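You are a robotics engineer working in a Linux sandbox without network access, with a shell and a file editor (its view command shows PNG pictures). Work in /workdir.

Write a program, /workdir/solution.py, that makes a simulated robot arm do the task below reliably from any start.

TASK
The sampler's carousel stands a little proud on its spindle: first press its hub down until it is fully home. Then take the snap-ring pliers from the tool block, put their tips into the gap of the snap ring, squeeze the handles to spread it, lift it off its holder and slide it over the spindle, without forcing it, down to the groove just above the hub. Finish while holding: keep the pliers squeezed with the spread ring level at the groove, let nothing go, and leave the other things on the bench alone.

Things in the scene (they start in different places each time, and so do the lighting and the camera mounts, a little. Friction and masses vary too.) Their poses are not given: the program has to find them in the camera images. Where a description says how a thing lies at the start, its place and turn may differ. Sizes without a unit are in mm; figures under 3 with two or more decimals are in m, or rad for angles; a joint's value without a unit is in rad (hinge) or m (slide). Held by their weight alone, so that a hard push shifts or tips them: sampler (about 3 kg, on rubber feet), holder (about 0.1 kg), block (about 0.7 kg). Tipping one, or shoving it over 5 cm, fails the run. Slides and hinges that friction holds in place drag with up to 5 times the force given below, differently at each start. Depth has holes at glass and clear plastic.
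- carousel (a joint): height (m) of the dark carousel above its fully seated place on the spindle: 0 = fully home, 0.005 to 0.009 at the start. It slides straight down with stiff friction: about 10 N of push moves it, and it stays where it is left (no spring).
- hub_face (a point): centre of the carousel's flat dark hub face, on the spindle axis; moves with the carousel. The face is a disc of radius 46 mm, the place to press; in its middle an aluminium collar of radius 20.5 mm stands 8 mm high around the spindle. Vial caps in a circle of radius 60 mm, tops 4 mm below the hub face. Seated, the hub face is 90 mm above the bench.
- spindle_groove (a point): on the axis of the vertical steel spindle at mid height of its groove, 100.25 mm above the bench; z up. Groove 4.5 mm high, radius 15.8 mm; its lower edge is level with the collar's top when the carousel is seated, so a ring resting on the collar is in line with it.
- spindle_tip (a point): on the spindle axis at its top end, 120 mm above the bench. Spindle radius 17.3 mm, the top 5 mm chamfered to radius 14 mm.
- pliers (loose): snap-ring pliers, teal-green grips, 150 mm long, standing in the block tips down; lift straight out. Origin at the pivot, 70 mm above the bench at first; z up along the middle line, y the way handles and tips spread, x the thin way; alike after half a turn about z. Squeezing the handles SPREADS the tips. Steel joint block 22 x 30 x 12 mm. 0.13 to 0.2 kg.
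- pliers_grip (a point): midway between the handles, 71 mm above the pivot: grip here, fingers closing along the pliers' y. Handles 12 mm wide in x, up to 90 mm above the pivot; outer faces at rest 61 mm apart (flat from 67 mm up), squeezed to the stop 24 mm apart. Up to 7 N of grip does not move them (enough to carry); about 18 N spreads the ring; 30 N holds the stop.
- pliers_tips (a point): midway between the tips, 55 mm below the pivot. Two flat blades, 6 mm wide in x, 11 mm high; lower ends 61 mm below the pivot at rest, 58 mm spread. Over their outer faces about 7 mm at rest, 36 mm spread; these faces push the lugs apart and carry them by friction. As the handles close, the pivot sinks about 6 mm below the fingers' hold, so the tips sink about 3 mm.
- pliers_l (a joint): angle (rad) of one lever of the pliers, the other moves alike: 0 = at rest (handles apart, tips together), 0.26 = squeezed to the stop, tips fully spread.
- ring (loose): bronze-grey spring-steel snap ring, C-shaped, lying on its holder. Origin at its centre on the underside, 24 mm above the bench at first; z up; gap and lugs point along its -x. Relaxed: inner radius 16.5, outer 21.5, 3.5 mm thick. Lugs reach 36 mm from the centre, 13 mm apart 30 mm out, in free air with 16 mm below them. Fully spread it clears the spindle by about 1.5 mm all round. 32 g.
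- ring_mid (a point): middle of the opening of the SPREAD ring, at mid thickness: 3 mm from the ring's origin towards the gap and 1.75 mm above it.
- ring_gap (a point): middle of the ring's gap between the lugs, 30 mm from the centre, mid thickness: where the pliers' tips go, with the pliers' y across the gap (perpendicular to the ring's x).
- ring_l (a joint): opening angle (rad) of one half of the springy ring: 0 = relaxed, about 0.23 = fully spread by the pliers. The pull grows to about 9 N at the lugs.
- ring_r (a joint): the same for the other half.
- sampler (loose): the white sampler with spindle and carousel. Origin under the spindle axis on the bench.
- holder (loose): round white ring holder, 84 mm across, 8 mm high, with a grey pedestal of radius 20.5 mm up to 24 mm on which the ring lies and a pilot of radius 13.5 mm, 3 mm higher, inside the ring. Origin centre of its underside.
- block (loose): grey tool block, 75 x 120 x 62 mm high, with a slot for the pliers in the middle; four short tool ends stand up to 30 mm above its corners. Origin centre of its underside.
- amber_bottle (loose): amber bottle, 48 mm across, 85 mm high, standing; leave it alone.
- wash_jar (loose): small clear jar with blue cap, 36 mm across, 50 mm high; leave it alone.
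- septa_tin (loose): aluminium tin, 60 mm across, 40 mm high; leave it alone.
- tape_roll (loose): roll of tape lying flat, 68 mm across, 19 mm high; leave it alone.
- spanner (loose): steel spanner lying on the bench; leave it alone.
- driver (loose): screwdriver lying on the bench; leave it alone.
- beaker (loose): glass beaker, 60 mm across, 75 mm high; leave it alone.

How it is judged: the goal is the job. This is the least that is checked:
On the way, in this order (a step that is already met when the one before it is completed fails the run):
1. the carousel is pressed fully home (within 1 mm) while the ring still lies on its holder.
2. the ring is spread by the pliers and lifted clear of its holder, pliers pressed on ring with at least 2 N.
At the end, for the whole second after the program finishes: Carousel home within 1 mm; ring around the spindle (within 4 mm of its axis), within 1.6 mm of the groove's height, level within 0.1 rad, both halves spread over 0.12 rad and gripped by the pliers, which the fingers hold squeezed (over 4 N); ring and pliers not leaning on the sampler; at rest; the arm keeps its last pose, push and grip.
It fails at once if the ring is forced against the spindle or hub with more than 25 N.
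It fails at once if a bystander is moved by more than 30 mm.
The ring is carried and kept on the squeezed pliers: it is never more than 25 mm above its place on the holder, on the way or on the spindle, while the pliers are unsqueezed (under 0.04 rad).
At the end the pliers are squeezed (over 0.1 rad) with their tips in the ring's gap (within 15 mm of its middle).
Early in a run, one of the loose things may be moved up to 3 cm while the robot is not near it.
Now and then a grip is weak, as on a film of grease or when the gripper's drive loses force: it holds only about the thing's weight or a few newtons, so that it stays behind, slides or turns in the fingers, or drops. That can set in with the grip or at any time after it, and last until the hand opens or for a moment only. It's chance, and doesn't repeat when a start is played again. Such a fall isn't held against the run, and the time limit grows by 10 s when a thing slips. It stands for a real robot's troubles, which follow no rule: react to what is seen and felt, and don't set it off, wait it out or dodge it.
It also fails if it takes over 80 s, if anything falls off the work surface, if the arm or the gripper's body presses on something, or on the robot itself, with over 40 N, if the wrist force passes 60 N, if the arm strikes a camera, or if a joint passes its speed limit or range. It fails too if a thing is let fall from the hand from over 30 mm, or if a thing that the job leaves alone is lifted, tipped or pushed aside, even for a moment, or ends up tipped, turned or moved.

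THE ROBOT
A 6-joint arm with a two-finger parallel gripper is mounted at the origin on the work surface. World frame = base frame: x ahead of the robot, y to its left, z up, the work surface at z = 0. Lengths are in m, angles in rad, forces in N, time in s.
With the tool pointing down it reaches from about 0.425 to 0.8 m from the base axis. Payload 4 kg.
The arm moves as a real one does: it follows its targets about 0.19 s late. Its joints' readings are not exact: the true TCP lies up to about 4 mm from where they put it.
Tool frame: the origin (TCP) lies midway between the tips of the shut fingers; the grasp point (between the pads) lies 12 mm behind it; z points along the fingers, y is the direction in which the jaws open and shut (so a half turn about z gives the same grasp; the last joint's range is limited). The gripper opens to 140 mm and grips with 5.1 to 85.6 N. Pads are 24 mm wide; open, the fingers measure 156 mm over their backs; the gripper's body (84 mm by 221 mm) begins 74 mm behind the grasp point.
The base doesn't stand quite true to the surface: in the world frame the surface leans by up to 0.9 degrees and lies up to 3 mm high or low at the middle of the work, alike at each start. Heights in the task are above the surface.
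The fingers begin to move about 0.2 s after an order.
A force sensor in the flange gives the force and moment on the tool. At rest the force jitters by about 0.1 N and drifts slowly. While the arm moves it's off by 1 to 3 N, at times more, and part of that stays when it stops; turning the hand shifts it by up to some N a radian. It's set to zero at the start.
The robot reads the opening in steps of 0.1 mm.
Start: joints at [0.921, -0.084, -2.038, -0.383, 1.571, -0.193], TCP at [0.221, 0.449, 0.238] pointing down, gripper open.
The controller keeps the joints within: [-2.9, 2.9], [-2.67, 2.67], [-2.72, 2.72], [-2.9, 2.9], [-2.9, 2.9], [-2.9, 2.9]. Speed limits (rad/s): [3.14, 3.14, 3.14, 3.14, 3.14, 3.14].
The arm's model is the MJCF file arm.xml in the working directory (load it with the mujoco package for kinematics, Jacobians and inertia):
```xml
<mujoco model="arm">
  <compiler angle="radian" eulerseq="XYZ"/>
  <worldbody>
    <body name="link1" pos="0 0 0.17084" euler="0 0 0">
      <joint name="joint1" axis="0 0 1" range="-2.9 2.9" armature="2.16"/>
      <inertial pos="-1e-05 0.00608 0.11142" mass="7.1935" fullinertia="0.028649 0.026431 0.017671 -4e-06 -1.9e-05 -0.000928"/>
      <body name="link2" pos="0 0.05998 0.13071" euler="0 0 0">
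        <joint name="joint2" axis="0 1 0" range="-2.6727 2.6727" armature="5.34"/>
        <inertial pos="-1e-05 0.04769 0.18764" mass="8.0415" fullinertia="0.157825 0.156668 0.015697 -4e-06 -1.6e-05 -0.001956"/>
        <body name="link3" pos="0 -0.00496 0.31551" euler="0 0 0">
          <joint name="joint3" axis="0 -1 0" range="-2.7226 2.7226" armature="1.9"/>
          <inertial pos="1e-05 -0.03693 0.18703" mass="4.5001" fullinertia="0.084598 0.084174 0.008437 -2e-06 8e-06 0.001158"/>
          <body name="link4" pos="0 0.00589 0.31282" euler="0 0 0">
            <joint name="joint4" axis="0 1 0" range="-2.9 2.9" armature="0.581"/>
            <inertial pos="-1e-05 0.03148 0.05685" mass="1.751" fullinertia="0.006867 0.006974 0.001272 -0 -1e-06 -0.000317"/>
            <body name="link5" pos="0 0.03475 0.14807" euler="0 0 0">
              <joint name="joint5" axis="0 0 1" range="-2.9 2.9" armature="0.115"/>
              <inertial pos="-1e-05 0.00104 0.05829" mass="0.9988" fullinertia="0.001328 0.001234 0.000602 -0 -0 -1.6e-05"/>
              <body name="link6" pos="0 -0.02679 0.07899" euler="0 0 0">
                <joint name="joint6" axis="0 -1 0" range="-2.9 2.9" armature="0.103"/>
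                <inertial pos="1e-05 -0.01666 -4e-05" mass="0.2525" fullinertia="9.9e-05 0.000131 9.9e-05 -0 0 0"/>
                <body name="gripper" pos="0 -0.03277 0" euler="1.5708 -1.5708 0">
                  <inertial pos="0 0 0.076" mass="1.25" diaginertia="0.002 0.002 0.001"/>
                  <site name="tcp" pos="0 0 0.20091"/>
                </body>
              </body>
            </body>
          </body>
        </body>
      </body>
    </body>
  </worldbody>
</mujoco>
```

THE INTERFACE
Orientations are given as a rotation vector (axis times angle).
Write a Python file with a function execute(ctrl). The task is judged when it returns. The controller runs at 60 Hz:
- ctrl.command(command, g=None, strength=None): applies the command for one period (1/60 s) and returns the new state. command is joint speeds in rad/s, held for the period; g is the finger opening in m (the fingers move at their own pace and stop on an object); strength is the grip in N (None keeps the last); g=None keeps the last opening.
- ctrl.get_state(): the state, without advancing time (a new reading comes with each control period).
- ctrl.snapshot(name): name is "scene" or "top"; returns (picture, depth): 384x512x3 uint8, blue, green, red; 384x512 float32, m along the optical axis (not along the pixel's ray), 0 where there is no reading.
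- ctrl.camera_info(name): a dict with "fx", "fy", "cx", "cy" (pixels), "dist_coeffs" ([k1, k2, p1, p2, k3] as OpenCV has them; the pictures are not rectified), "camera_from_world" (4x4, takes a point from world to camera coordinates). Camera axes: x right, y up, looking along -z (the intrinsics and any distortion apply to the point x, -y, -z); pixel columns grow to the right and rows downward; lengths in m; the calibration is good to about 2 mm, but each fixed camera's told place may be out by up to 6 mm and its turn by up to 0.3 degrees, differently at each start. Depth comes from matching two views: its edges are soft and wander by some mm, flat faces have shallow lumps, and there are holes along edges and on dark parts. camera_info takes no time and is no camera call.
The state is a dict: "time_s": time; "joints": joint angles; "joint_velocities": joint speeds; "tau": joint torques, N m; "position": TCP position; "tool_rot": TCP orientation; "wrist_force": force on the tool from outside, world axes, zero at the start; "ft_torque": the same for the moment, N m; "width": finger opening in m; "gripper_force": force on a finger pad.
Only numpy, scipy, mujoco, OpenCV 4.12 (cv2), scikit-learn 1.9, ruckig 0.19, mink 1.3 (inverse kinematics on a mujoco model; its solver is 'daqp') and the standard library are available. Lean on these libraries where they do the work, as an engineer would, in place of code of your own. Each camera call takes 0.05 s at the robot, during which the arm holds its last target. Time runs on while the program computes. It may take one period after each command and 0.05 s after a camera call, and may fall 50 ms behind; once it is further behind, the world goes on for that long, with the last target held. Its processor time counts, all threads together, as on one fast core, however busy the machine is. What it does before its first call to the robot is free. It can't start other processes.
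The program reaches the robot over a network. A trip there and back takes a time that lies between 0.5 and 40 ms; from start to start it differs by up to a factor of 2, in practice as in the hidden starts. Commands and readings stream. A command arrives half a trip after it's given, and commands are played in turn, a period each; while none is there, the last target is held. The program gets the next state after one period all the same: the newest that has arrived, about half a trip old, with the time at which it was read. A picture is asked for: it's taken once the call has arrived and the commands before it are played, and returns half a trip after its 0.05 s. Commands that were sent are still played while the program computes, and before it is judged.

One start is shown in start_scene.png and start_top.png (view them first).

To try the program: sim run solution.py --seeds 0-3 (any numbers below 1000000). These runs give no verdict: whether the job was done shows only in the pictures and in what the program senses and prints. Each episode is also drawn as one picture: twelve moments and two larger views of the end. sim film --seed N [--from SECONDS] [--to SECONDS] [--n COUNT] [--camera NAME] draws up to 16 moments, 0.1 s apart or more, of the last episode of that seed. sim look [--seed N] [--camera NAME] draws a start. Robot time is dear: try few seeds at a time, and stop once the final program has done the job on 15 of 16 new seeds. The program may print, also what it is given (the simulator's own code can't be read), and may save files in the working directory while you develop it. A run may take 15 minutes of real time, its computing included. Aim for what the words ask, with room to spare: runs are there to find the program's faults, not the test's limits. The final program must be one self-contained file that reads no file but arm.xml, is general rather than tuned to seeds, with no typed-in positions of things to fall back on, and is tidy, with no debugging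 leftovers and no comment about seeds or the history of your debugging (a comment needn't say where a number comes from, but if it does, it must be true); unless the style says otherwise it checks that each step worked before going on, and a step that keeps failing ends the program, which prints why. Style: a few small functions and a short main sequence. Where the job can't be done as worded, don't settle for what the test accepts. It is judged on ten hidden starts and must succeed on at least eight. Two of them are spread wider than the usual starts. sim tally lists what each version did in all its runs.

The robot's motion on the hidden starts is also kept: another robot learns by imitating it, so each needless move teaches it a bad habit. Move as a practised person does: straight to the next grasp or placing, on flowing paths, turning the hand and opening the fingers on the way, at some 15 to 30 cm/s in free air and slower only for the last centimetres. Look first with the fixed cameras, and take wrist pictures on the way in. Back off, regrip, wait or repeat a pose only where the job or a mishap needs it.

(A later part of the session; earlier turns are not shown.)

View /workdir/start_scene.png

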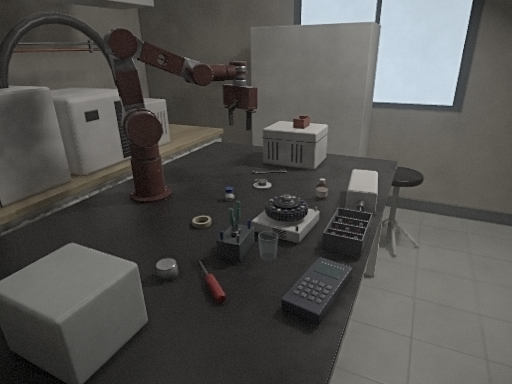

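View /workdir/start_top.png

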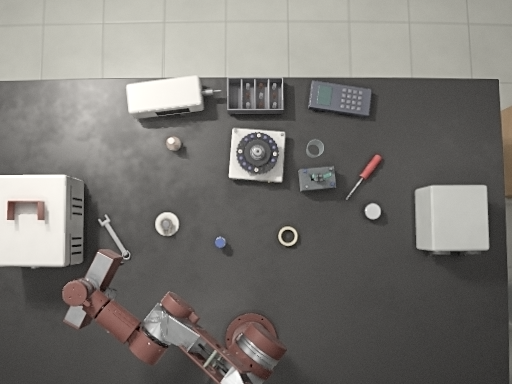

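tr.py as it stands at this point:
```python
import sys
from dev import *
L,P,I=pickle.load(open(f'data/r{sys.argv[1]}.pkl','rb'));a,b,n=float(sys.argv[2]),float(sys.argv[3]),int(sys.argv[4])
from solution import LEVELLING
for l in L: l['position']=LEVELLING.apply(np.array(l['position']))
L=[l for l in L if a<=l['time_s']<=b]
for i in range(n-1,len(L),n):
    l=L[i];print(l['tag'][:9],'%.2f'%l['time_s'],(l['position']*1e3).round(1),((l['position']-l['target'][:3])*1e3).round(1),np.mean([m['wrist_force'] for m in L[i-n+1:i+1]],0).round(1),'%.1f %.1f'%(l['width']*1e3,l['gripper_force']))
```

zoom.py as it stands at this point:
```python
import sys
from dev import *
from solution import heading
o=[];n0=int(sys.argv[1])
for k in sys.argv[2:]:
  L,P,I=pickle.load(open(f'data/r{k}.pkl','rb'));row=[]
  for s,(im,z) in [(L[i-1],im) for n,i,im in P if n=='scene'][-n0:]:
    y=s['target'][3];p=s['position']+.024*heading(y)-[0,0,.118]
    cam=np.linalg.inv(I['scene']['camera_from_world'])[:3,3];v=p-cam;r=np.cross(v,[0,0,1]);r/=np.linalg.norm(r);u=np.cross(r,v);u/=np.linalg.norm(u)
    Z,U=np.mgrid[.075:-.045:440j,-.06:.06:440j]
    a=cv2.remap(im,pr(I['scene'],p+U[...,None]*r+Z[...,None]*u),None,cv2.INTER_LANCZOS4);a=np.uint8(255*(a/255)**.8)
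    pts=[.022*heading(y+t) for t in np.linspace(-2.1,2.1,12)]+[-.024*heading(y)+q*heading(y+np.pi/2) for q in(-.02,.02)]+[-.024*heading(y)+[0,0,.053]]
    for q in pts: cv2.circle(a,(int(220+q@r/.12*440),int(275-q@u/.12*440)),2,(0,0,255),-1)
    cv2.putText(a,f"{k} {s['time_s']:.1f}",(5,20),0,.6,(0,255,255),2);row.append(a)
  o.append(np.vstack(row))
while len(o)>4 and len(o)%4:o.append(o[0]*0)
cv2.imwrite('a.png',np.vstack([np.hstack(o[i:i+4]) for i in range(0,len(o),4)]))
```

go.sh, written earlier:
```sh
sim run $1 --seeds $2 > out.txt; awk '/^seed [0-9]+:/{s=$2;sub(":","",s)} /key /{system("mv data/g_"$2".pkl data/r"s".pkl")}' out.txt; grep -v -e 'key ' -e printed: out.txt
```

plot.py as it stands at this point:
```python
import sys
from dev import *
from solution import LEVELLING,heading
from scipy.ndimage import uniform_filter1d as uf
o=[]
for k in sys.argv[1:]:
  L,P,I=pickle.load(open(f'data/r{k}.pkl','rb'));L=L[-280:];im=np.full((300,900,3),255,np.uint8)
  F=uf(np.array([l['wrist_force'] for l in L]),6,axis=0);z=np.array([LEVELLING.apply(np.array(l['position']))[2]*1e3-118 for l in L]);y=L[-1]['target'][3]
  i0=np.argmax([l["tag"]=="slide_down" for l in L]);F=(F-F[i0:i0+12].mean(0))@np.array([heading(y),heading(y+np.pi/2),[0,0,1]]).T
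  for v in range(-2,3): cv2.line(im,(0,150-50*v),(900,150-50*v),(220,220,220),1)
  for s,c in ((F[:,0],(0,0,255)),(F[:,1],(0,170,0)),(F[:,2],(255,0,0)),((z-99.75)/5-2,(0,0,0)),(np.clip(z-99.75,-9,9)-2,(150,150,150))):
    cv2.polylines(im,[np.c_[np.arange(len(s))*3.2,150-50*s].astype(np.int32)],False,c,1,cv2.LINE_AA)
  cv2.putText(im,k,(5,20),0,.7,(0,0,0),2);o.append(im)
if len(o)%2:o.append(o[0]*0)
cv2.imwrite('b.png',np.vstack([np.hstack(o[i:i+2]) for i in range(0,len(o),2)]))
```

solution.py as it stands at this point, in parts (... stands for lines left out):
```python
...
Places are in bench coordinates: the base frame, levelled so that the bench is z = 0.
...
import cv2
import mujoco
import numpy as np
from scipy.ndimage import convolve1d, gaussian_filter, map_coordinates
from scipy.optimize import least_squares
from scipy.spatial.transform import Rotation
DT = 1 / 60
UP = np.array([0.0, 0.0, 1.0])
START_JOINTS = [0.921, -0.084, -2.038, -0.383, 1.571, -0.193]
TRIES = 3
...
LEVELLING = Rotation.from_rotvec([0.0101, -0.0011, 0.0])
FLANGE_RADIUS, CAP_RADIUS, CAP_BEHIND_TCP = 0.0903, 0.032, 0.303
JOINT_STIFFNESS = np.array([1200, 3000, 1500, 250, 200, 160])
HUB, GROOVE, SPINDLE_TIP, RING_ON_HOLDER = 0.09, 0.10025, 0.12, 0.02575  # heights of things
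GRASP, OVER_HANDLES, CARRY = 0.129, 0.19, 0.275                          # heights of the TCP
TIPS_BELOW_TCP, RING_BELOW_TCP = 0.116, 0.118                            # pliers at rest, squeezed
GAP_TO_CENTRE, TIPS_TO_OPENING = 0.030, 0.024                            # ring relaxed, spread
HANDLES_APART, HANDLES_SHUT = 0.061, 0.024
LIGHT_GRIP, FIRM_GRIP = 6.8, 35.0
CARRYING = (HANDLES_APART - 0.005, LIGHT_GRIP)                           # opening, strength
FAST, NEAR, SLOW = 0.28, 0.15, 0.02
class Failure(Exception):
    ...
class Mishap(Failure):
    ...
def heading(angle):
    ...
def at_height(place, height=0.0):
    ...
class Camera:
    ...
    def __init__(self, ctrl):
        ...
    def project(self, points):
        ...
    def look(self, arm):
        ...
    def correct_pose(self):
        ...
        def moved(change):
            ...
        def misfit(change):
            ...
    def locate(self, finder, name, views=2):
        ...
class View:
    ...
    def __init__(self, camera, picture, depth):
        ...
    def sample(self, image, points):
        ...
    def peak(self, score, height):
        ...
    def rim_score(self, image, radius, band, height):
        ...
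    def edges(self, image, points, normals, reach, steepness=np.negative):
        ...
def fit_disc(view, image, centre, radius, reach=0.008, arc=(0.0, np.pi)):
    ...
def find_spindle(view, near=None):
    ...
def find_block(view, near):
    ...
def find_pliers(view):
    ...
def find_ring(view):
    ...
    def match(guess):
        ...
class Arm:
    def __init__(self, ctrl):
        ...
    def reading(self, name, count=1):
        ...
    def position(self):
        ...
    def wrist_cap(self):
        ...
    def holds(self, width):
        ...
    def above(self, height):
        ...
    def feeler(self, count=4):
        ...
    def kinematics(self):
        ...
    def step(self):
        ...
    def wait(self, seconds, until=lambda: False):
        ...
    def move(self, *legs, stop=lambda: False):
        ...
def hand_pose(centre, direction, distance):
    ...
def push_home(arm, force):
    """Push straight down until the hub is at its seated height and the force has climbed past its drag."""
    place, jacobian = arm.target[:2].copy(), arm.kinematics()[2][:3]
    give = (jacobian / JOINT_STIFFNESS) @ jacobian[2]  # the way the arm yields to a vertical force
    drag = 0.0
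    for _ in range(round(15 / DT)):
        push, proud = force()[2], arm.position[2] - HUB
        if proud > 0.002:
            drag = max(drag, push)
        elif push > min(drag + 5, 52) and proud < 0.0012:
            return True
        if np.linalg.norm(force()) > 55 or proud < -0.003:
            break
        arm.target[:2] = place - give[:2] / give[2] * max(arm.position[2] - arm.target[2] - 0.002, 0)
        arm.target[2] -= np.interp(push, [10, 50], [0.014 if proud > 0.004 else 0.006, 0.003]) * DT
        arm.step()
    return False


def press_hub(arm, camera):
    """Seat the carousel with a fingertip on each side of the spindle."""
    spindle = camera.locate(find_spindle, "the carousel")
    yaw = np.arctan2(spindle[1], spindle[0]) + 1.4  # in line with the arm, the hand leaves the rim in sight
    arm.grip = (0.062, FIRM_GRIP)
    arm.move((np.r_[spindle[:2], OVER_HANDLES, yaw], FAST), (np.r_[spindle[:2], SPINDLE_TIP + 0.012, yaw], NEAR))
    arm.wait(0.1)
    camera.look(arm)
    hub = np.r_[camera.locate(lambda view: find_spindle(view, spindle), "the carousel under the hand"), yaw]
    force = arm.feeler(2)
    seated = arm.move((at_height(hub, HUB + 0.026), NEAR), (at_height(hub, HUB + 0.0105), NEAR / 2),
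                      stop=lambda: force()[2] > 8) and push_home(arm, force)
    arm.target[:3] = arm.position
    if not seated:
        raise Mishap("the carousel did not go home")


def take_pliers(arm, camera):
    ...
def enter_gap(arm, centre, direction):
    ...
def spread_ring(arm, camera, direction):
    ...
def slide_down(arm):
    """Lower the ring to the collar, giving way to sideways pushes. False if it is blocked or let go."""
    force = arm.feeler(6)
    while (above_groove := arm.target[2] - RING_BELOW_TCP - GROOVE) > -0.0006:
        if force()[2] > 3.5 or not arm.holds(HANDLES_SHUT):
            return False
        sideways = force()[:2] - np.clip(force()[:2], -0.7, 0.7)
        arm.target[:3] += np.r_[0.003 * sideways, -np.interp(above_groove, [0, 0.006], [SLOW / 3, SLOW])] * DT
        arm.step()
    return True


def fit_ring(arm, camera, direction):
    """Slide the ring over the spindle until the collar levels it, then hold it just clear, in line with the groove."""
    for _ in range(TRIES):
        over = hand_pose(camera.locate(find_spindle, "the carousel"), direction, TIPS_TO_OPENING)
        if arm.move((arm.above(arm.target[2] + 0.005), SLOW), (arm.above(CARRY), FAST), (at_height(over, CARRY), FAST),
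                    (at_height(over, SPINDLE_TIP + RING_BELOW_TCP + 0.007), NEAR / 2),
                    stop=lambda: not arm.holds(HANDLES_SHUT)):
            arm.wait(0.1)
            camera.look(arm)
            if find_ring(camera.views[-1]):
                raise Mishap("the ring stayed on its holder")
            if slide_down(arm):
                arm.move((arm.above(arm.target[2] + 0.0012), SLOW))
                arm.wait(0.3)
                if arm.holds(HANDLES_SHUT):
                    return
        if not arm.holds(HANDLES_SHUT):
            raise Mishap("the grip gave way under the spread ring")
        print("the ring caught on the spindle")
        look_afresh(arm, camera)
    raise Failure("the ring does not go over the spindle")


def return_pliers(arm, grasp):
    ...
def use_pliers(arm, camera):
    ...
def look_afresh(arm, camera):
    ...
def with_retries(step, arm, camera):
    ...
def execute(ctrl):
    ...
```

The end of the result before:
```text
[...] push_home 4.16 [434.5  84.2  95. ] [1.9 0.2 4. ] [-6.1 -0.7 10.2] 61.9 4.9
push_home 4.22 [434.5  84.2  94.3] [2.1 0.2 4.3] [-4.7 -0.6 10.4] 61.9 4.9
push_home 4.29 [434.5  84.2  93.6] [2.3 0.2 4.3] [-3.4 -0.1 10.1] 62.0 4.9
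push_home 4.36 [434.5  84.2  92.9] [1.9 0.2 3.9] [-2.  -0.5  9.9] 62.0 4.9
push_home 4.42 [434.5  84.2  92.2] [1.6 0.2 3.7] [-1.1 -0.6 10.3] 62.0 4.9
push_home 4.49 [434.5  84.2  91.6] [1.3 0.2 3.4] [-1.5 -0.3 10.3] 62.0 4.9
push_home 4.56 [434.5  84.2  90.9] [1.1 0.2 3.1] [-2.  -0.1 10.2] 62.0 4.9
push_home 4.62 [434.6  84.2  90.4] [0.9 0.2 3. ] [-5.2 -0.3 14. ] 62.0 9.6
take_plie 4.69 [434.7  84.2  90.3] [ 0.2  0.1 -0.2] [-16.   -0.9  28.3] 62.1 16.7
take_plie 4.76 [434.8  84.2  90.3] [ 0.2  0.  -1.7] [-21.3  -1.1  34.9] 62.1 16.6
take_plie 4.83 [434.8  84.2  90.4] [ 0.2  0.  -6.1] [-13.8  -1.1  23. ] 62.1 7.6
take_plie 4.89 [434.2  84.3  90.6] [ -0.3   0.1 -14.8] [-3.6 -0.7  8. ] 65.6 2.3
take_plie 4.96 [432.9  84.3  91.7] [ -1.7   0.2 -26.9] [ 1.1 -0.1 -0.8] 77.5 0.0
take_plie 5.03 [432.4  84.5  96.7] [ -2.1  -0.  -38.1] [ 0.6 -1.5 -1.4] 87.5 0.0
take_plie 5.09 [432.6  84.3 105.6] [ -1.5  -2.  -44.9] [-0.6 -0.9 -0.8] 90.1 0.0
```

```bash
cd /workdir; python - <<'E'
s=open('solution.py').read()
def rep(a,b):
    global s
    assert a in s,a
    s=s.replace(a,b)
rep('''"""Lower the ring to the collar, giving way to sideways pushes. False if it is blocked or let go."""''','''"""Lower the ring to the collar, giving way to pushes, and ease off what it leans on. False if blocked or let go."""''')
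rep('''[SLOW / 3, SLOW])] * DT
        arm.step()
    return True
''','''[SLOW / 3, 0.8 * SLOW])] * DT
        arm.step()
    arm.wait(0.35)
    leaning = force() - np.clip(force(), -0.3, 0.3)
    arm.move((arm.target + np.r_[np.clip(0.001 * leaning, [-0.0007, -0.0007, 0], [0.0007, 0.0007, 0.0014]), 0], SLOW))
    arm.wait(0.2)
    return arm.holds(HANDLES_SHUT) and np.linalg.norm(force()) < 3
''')
rep('''                arm.move((arm.above(arm.target[2] + 0.0012), SLOW))
                arm.wait(0.3)
                if arm.holds(HANDLES_SHUT):
                    return
''','''                return
''')
rep("> -0.0006:","> -0.0003:")
rep('"""Slide the ring over the spindle until the collar levels it, then hold it just clear, in line with the groove."""','"""Carry the spread ring to the spindle and slide it down to the groove."""')
rep("[0.014 if proud > 0.004 else 0.006, 0.003]","[0.014 if proud > 0.004 else 0.005, 0.002]")
rep("    arm.target[:3] = arm.position\n","    arm.target[:3] = arm.position + 0.002 * UP\n")
open('solution.py','w').write(s)
t=open('t.py').read()
open('tf.py','w').write(t+'''
MODE=open('mode.txt').read().strip()
if MODE=='stiff': S['HUB']=.086; S['TRIES']=1
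if MODE in('weak','stay'):
    _c=Proxy.command; ph=[0]
    class W:
        def __init__(s,c): s.c=c; s.__dict__.update(get_state=c.get_state,snapshot=c.snapshot,camera_info=c.camera_info)
        def command(s,v,g,f):
            if g is not None:
                if ph[0]==0 and g<.058: ph[0]=1
                if ph[0]==1 and g>.07: ph[0]=2
                if ph[0]==1: g,f=(g,5.1) if MODE=='weak' else (.068,f)
            return s.c.command(v,g,f)
    _e=execute; execute=lambda c:_e(W(c))
if MODE in('miss','off','side'):
    _h=S['hand_pose']; n=[0]
    def hp(c,d,r):
        n[0]+=1
        if MODE=='miss' and n[0]<3: r+=.02
        if MODE=='side' and n[0]<3: c=c+.004*S['heading'](d+np.pi/2)
        if MODE=='off' and n[0]==3: c=c+[0,.003,0]
        return _h(c,d,r)
    S['hand_pose']=hp
''')
E
echo stiff > mode.txt; bash go.sh tf.py 0 | grep -v drawn; python tr.py 0 3.5 20 24
i=12; for m in weak stay miss side off; do echo $m | tee mode.txt; bash go.sh tf.py $i | grep -v drawn; i=$((i+1)); done; python plot.py 12 13 14 15 16; python zoom.py 1 12 13 14 15 16
```

View /workdir/a.png

View /workdir/b.png

```text
seed 0: ran (6.93 s)
  peaks (forces smoothed over 0.04 s; joint_speed as a share of its limit): {'wrist_N': 57.34, 'joint_speed': 0.26}
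    stopped: the carousel did not go home
    end t 4.9917 ringF 0.0 hub 90.51 drag 9.6
1 run
push_home 3.89 [488.1   0.   97.8] [0.2 0.2 2.2] [-1.6 -0.1 -0.6] 62.0 0.0
push_home 4.29 [488.4  -0.1  94.7] [ 3.  -0.3  4.7] [-4.2  0.6  4.9] 62.0 4.9
push_home 4.69 [488.3  -0.1  91.1] [ 4.8 -0.7  6.6] [-1.3  0.2  9.5] 62.0 4.9
execute 5.09 [488.7  -0.1  90.6] [-0.  0. -2.] [-16.8   2.5  37.9] 62.2 23.9
execute 5.49 [488.2  -0.1  91.7] [-0.5 -0.  -0.8] [-3.1  0.1  5.1] 62.0 0.0
weak
seed 12: ran (44.54 s, 0.06 s of it while the program computed)
  peaks (forces smoothed over 0.04 s; joint_speed as a share of its limit): {'wrist_N': 20.58, 'joint_speed': 0.34}
    the handles did not close to their stop: trying again
    holding the spread ring at the groove
    end t 41.7833 ringF 16.3 hub 90.44 drag 9.9
    PROBE ring mid 99.95, 1 N after 1.44 mm
1 run
stay
seed 13: ran (29.54 s)
  peaks (forces smoothed over 0.04 s; joint_speed as a share of its limit): {'wrist_N': 22.87, 'joint_speed': 0.35}
    the pliers are not in the hand: trying again
    holding the spread ring at the groove
    end t 26.7417 ringF 16.1 hub 90.44 drag 10.0
    PROBE ring mid 100.31, 1 N after 1.42 mm
1 run
miss
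seed 14: ran (40.48 s)
  peaks (forces smoothed over 0.04 s; joint_speed as a share of its limit): {'wrist_N': 22.66, 'joint_speed': 0.46}
    the pliers did not catch the ring: trying again
    holding the spread ring at the groove
    end t 37.7667 ringF 16.2 hub 90.41 drag 9.7
    PROBE ring mid 99.89, 1 N after 1.48 mm
1 run
side
seed 15: ran (21.94 s)
  peaks (forces smoothed over 0.04 s; joint_speed as a share of its limit): {'wrist_N': 26.02, 'joint_speed': 0.6}
    holding the spread ring at the groove
    end t 19.2583 ringF 17.1 hub 90.40 drag 10.0
    PROBE ring mid 100.90, 1 N after 1.09 mm
1 run
off
seed 16: ran (22.87 s)
  peaks (forces smoothed over 0.04 s; joint_speed as a share of its limit): {'wrist_N': 31.1, 'joint_speed': 0.28}
    holding the spread ring at the groove
    end t 19.275 ringF 15.9 hub 90.34 drag 9.6
    PROBE ring mid 100.06, 1 N after 3.83 mm
1 run
```

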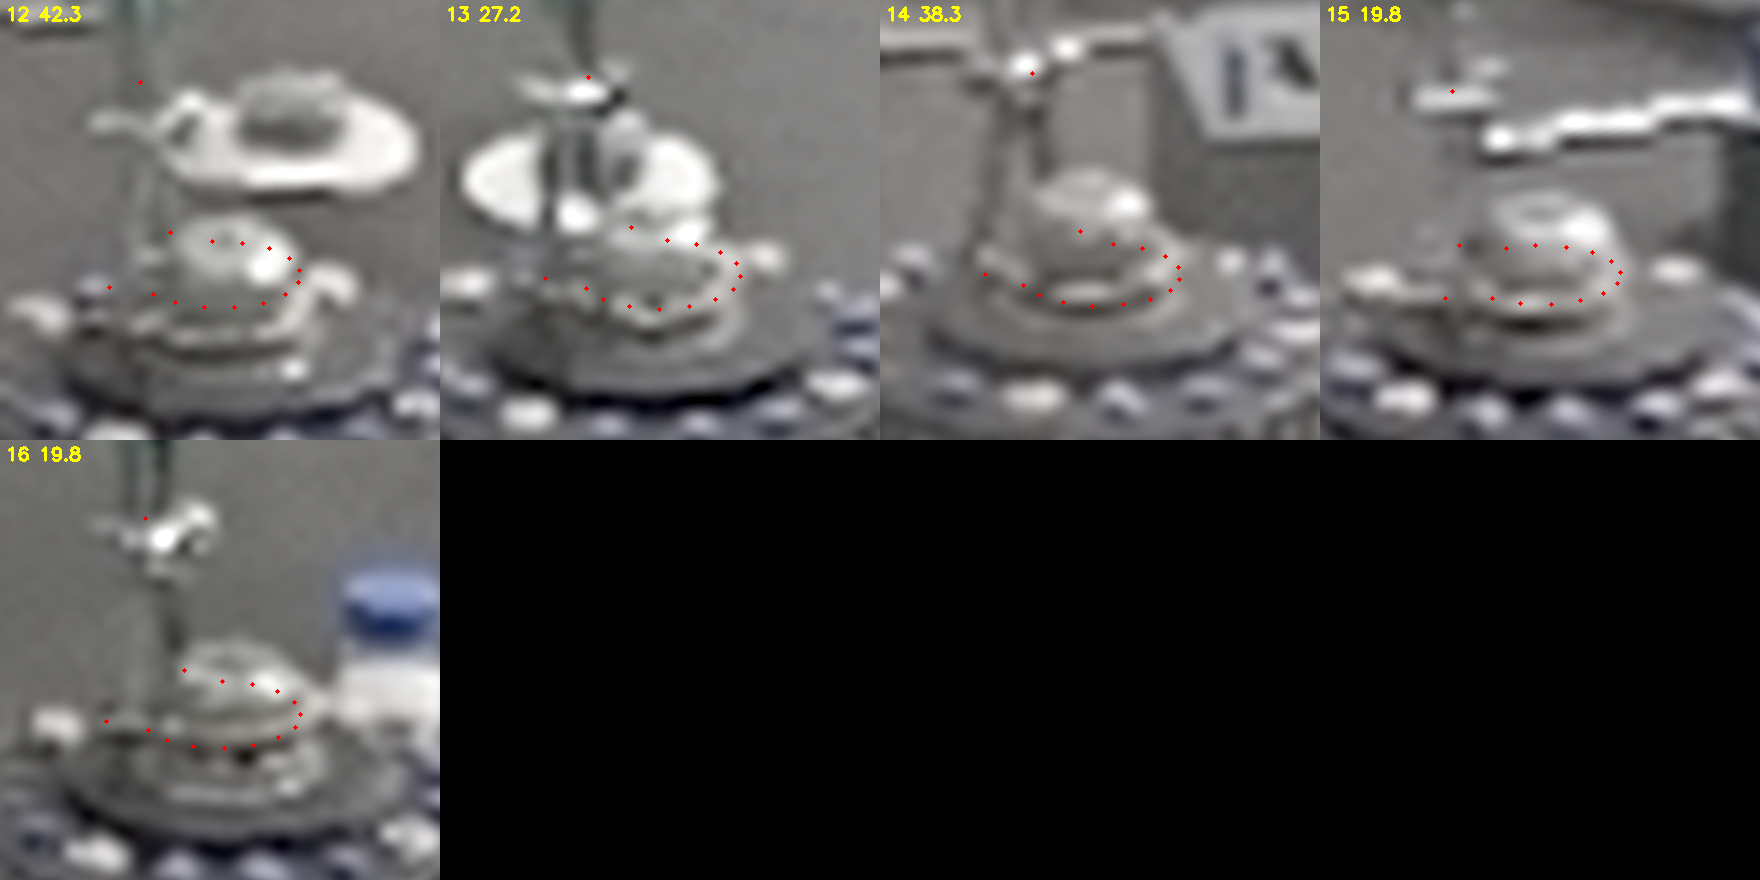

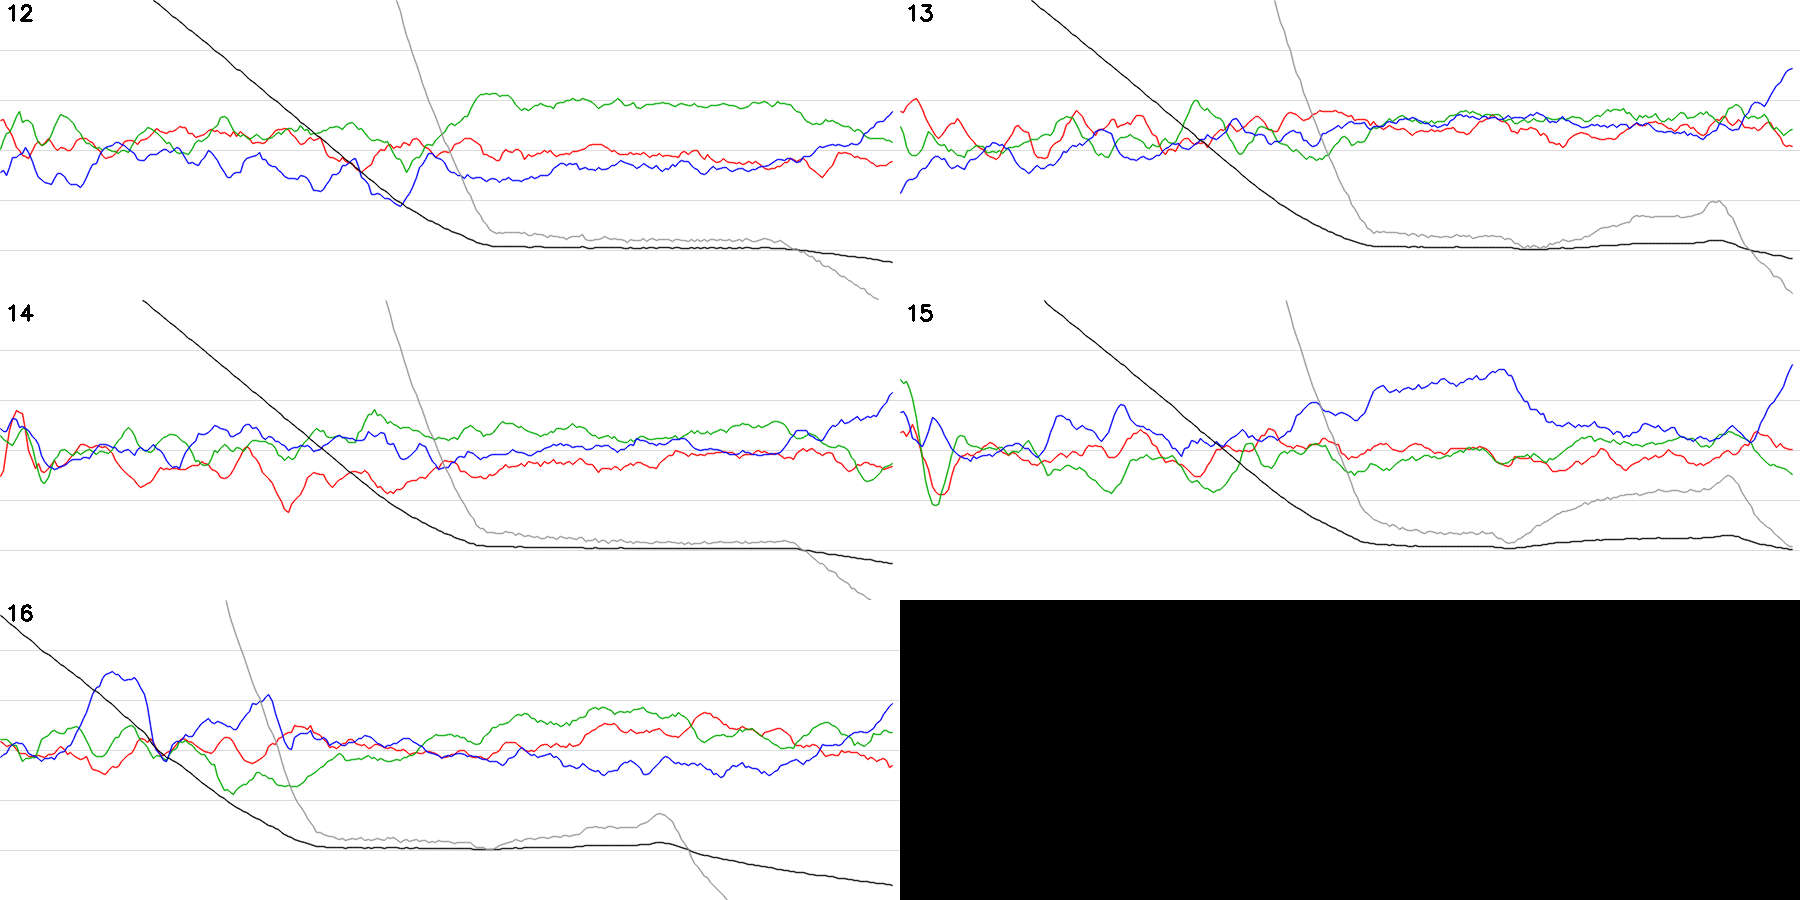

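```bash
cd /workdir; python - <<'E'
s=open('plot.py').read()
s=s.replace("np.array([l['wrist_force'] for l in L])","np.array([[-l['ft_torque'][1]/.32*4,l['ft_torque'][0]/.32*4,l['wrist_force'][2]] for l in L])").replace("L=L[-280:];","j=max(i for i,l in enumerate(L) if l['tag']=='look' and L[i-1]['tag']=='fit_ring' or (l['tag']=='fit_ring' and l['position'][2]>.247));L=L[j-20:j+280];").replace("F[i0:i0+12]","F[10:22]").replace("*3.2","*3")
open('plot.py','w').write(s)
E
python plot.py 6 8 7 11 12 13 14 15 16 17 18 9; python tr.py 0 4.2 5.3 3
```

View /workdir/b.png

```text
push_home 4.24 [488.4  -0.1  95.1] [ 2.6 -0.3  4.4] [-6.1  0.9  9.9] 61.9 4.9
push_home 4.29 [488.4  -0.1  94.7] [ 3.  -0.3  4.7] [-4.7  0.6  9.9] 62.0 4.9
push_home 4.34 [488.4  -0.   94.3] [ 3.2 -0.4  5. ] [-3.9  0.5  9.2] 62.0 4.9
push_home 4.39 [488.4  -0.1  93.8] [ 3.5 -0.5  5.2] [-3.2  0.5  9.3] 62.0 4.9
push_home 4.44 [488.3  -0.   93.4] [ 3.8 -0.5  5.5] [-2.5  0.4  9.5] 62.0 4.9
push_home 4.49 [488.3  -0.1  93. ] [ 4.  -0.6  5.8] [-1.4  0.5  9.4] 62.0 4.9
push_home 4.54 [488.3  -0.1  92.5] [ 4.2 -0.6  6. ] [-0.8  0.2  9.8] 62.0 4.9
push_home 4.59 [488.3  -0.1  92.1] [ 4.5 -0.7  6.2] [0.  0.2 9.6] 62.0 4.9
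push_home 4.64 [488.3  -0.1  91.6] [ 4.7 -0.7  6.4] [ 0.4 -0.2  9.9] 62.0 4.9
push_home 4.69 [488.3  -0.1  91.1] [ 4.8 -0.7  6.6] [ 0.8 -0.3  9.8] 62.0 4.9
push_home 4.74 [488.3  -0.1  90.6] [ 5.1 -0.8  6.9] [ 0.6 -0.1 11.9] 62.0 8.4
push_home 4.79 [488.4  -0.1  90.6] [ 5.7 -0.9  7.4] [-6.4  0.8 21.3] 62.0 12.7
push_home 4.84 [488.5  -0.1  90.6] [ 6.3 -1.   7.8] [-13.6   2.1  31.8] 62.1 17.6
push_home 4.89 [488.6  -0.1  90.5] [ 6.6 -1.1  8.1] [-18.9   2.8  39.8] 62.1 21.1
push_home 4.94 [488.7  -0.1  90.5] [ 7.  -1.1  8.3] [-22.2   3.5  45.8] 62.2 23.8
push_home 4.99 [488.7  -0.1  90.6] [ 7.2 -1.2  8.5] [-24.3   3.7  49.5] 62.2 25.4
execute 5.04 [488.7  -0.1  90.6] [ 0. -0. -2.] [-25.6   3.9  52. ] 62.2 26.5
execute 5.09 [488.7  -0.1  90.6] [-0.  0. -2.] [-23.7   3.7  50.7] 62.2 23.9
execute 5.14 [488.5  -0.1  90.5] [-0.2  0.  -2. ] [-13.9   1.9  30.7] 62.1 11.5
execute 5.19 [488.3  -0.1  90.6] [-0.4  0.  -2. ] [-2.3 -0.4  8.5] 62.0 1.3
execute 5.24 [487.9  -0.   90.5] [-0.8  0.1 -2.1] [-0.4 -0.6  1.5] 62.0 0.5
execute 5.29 [487.7   0.1  90.6] [-1.   0.2 -1.9] [-1.5 -0.3  0.4] 62.0 0.1
```

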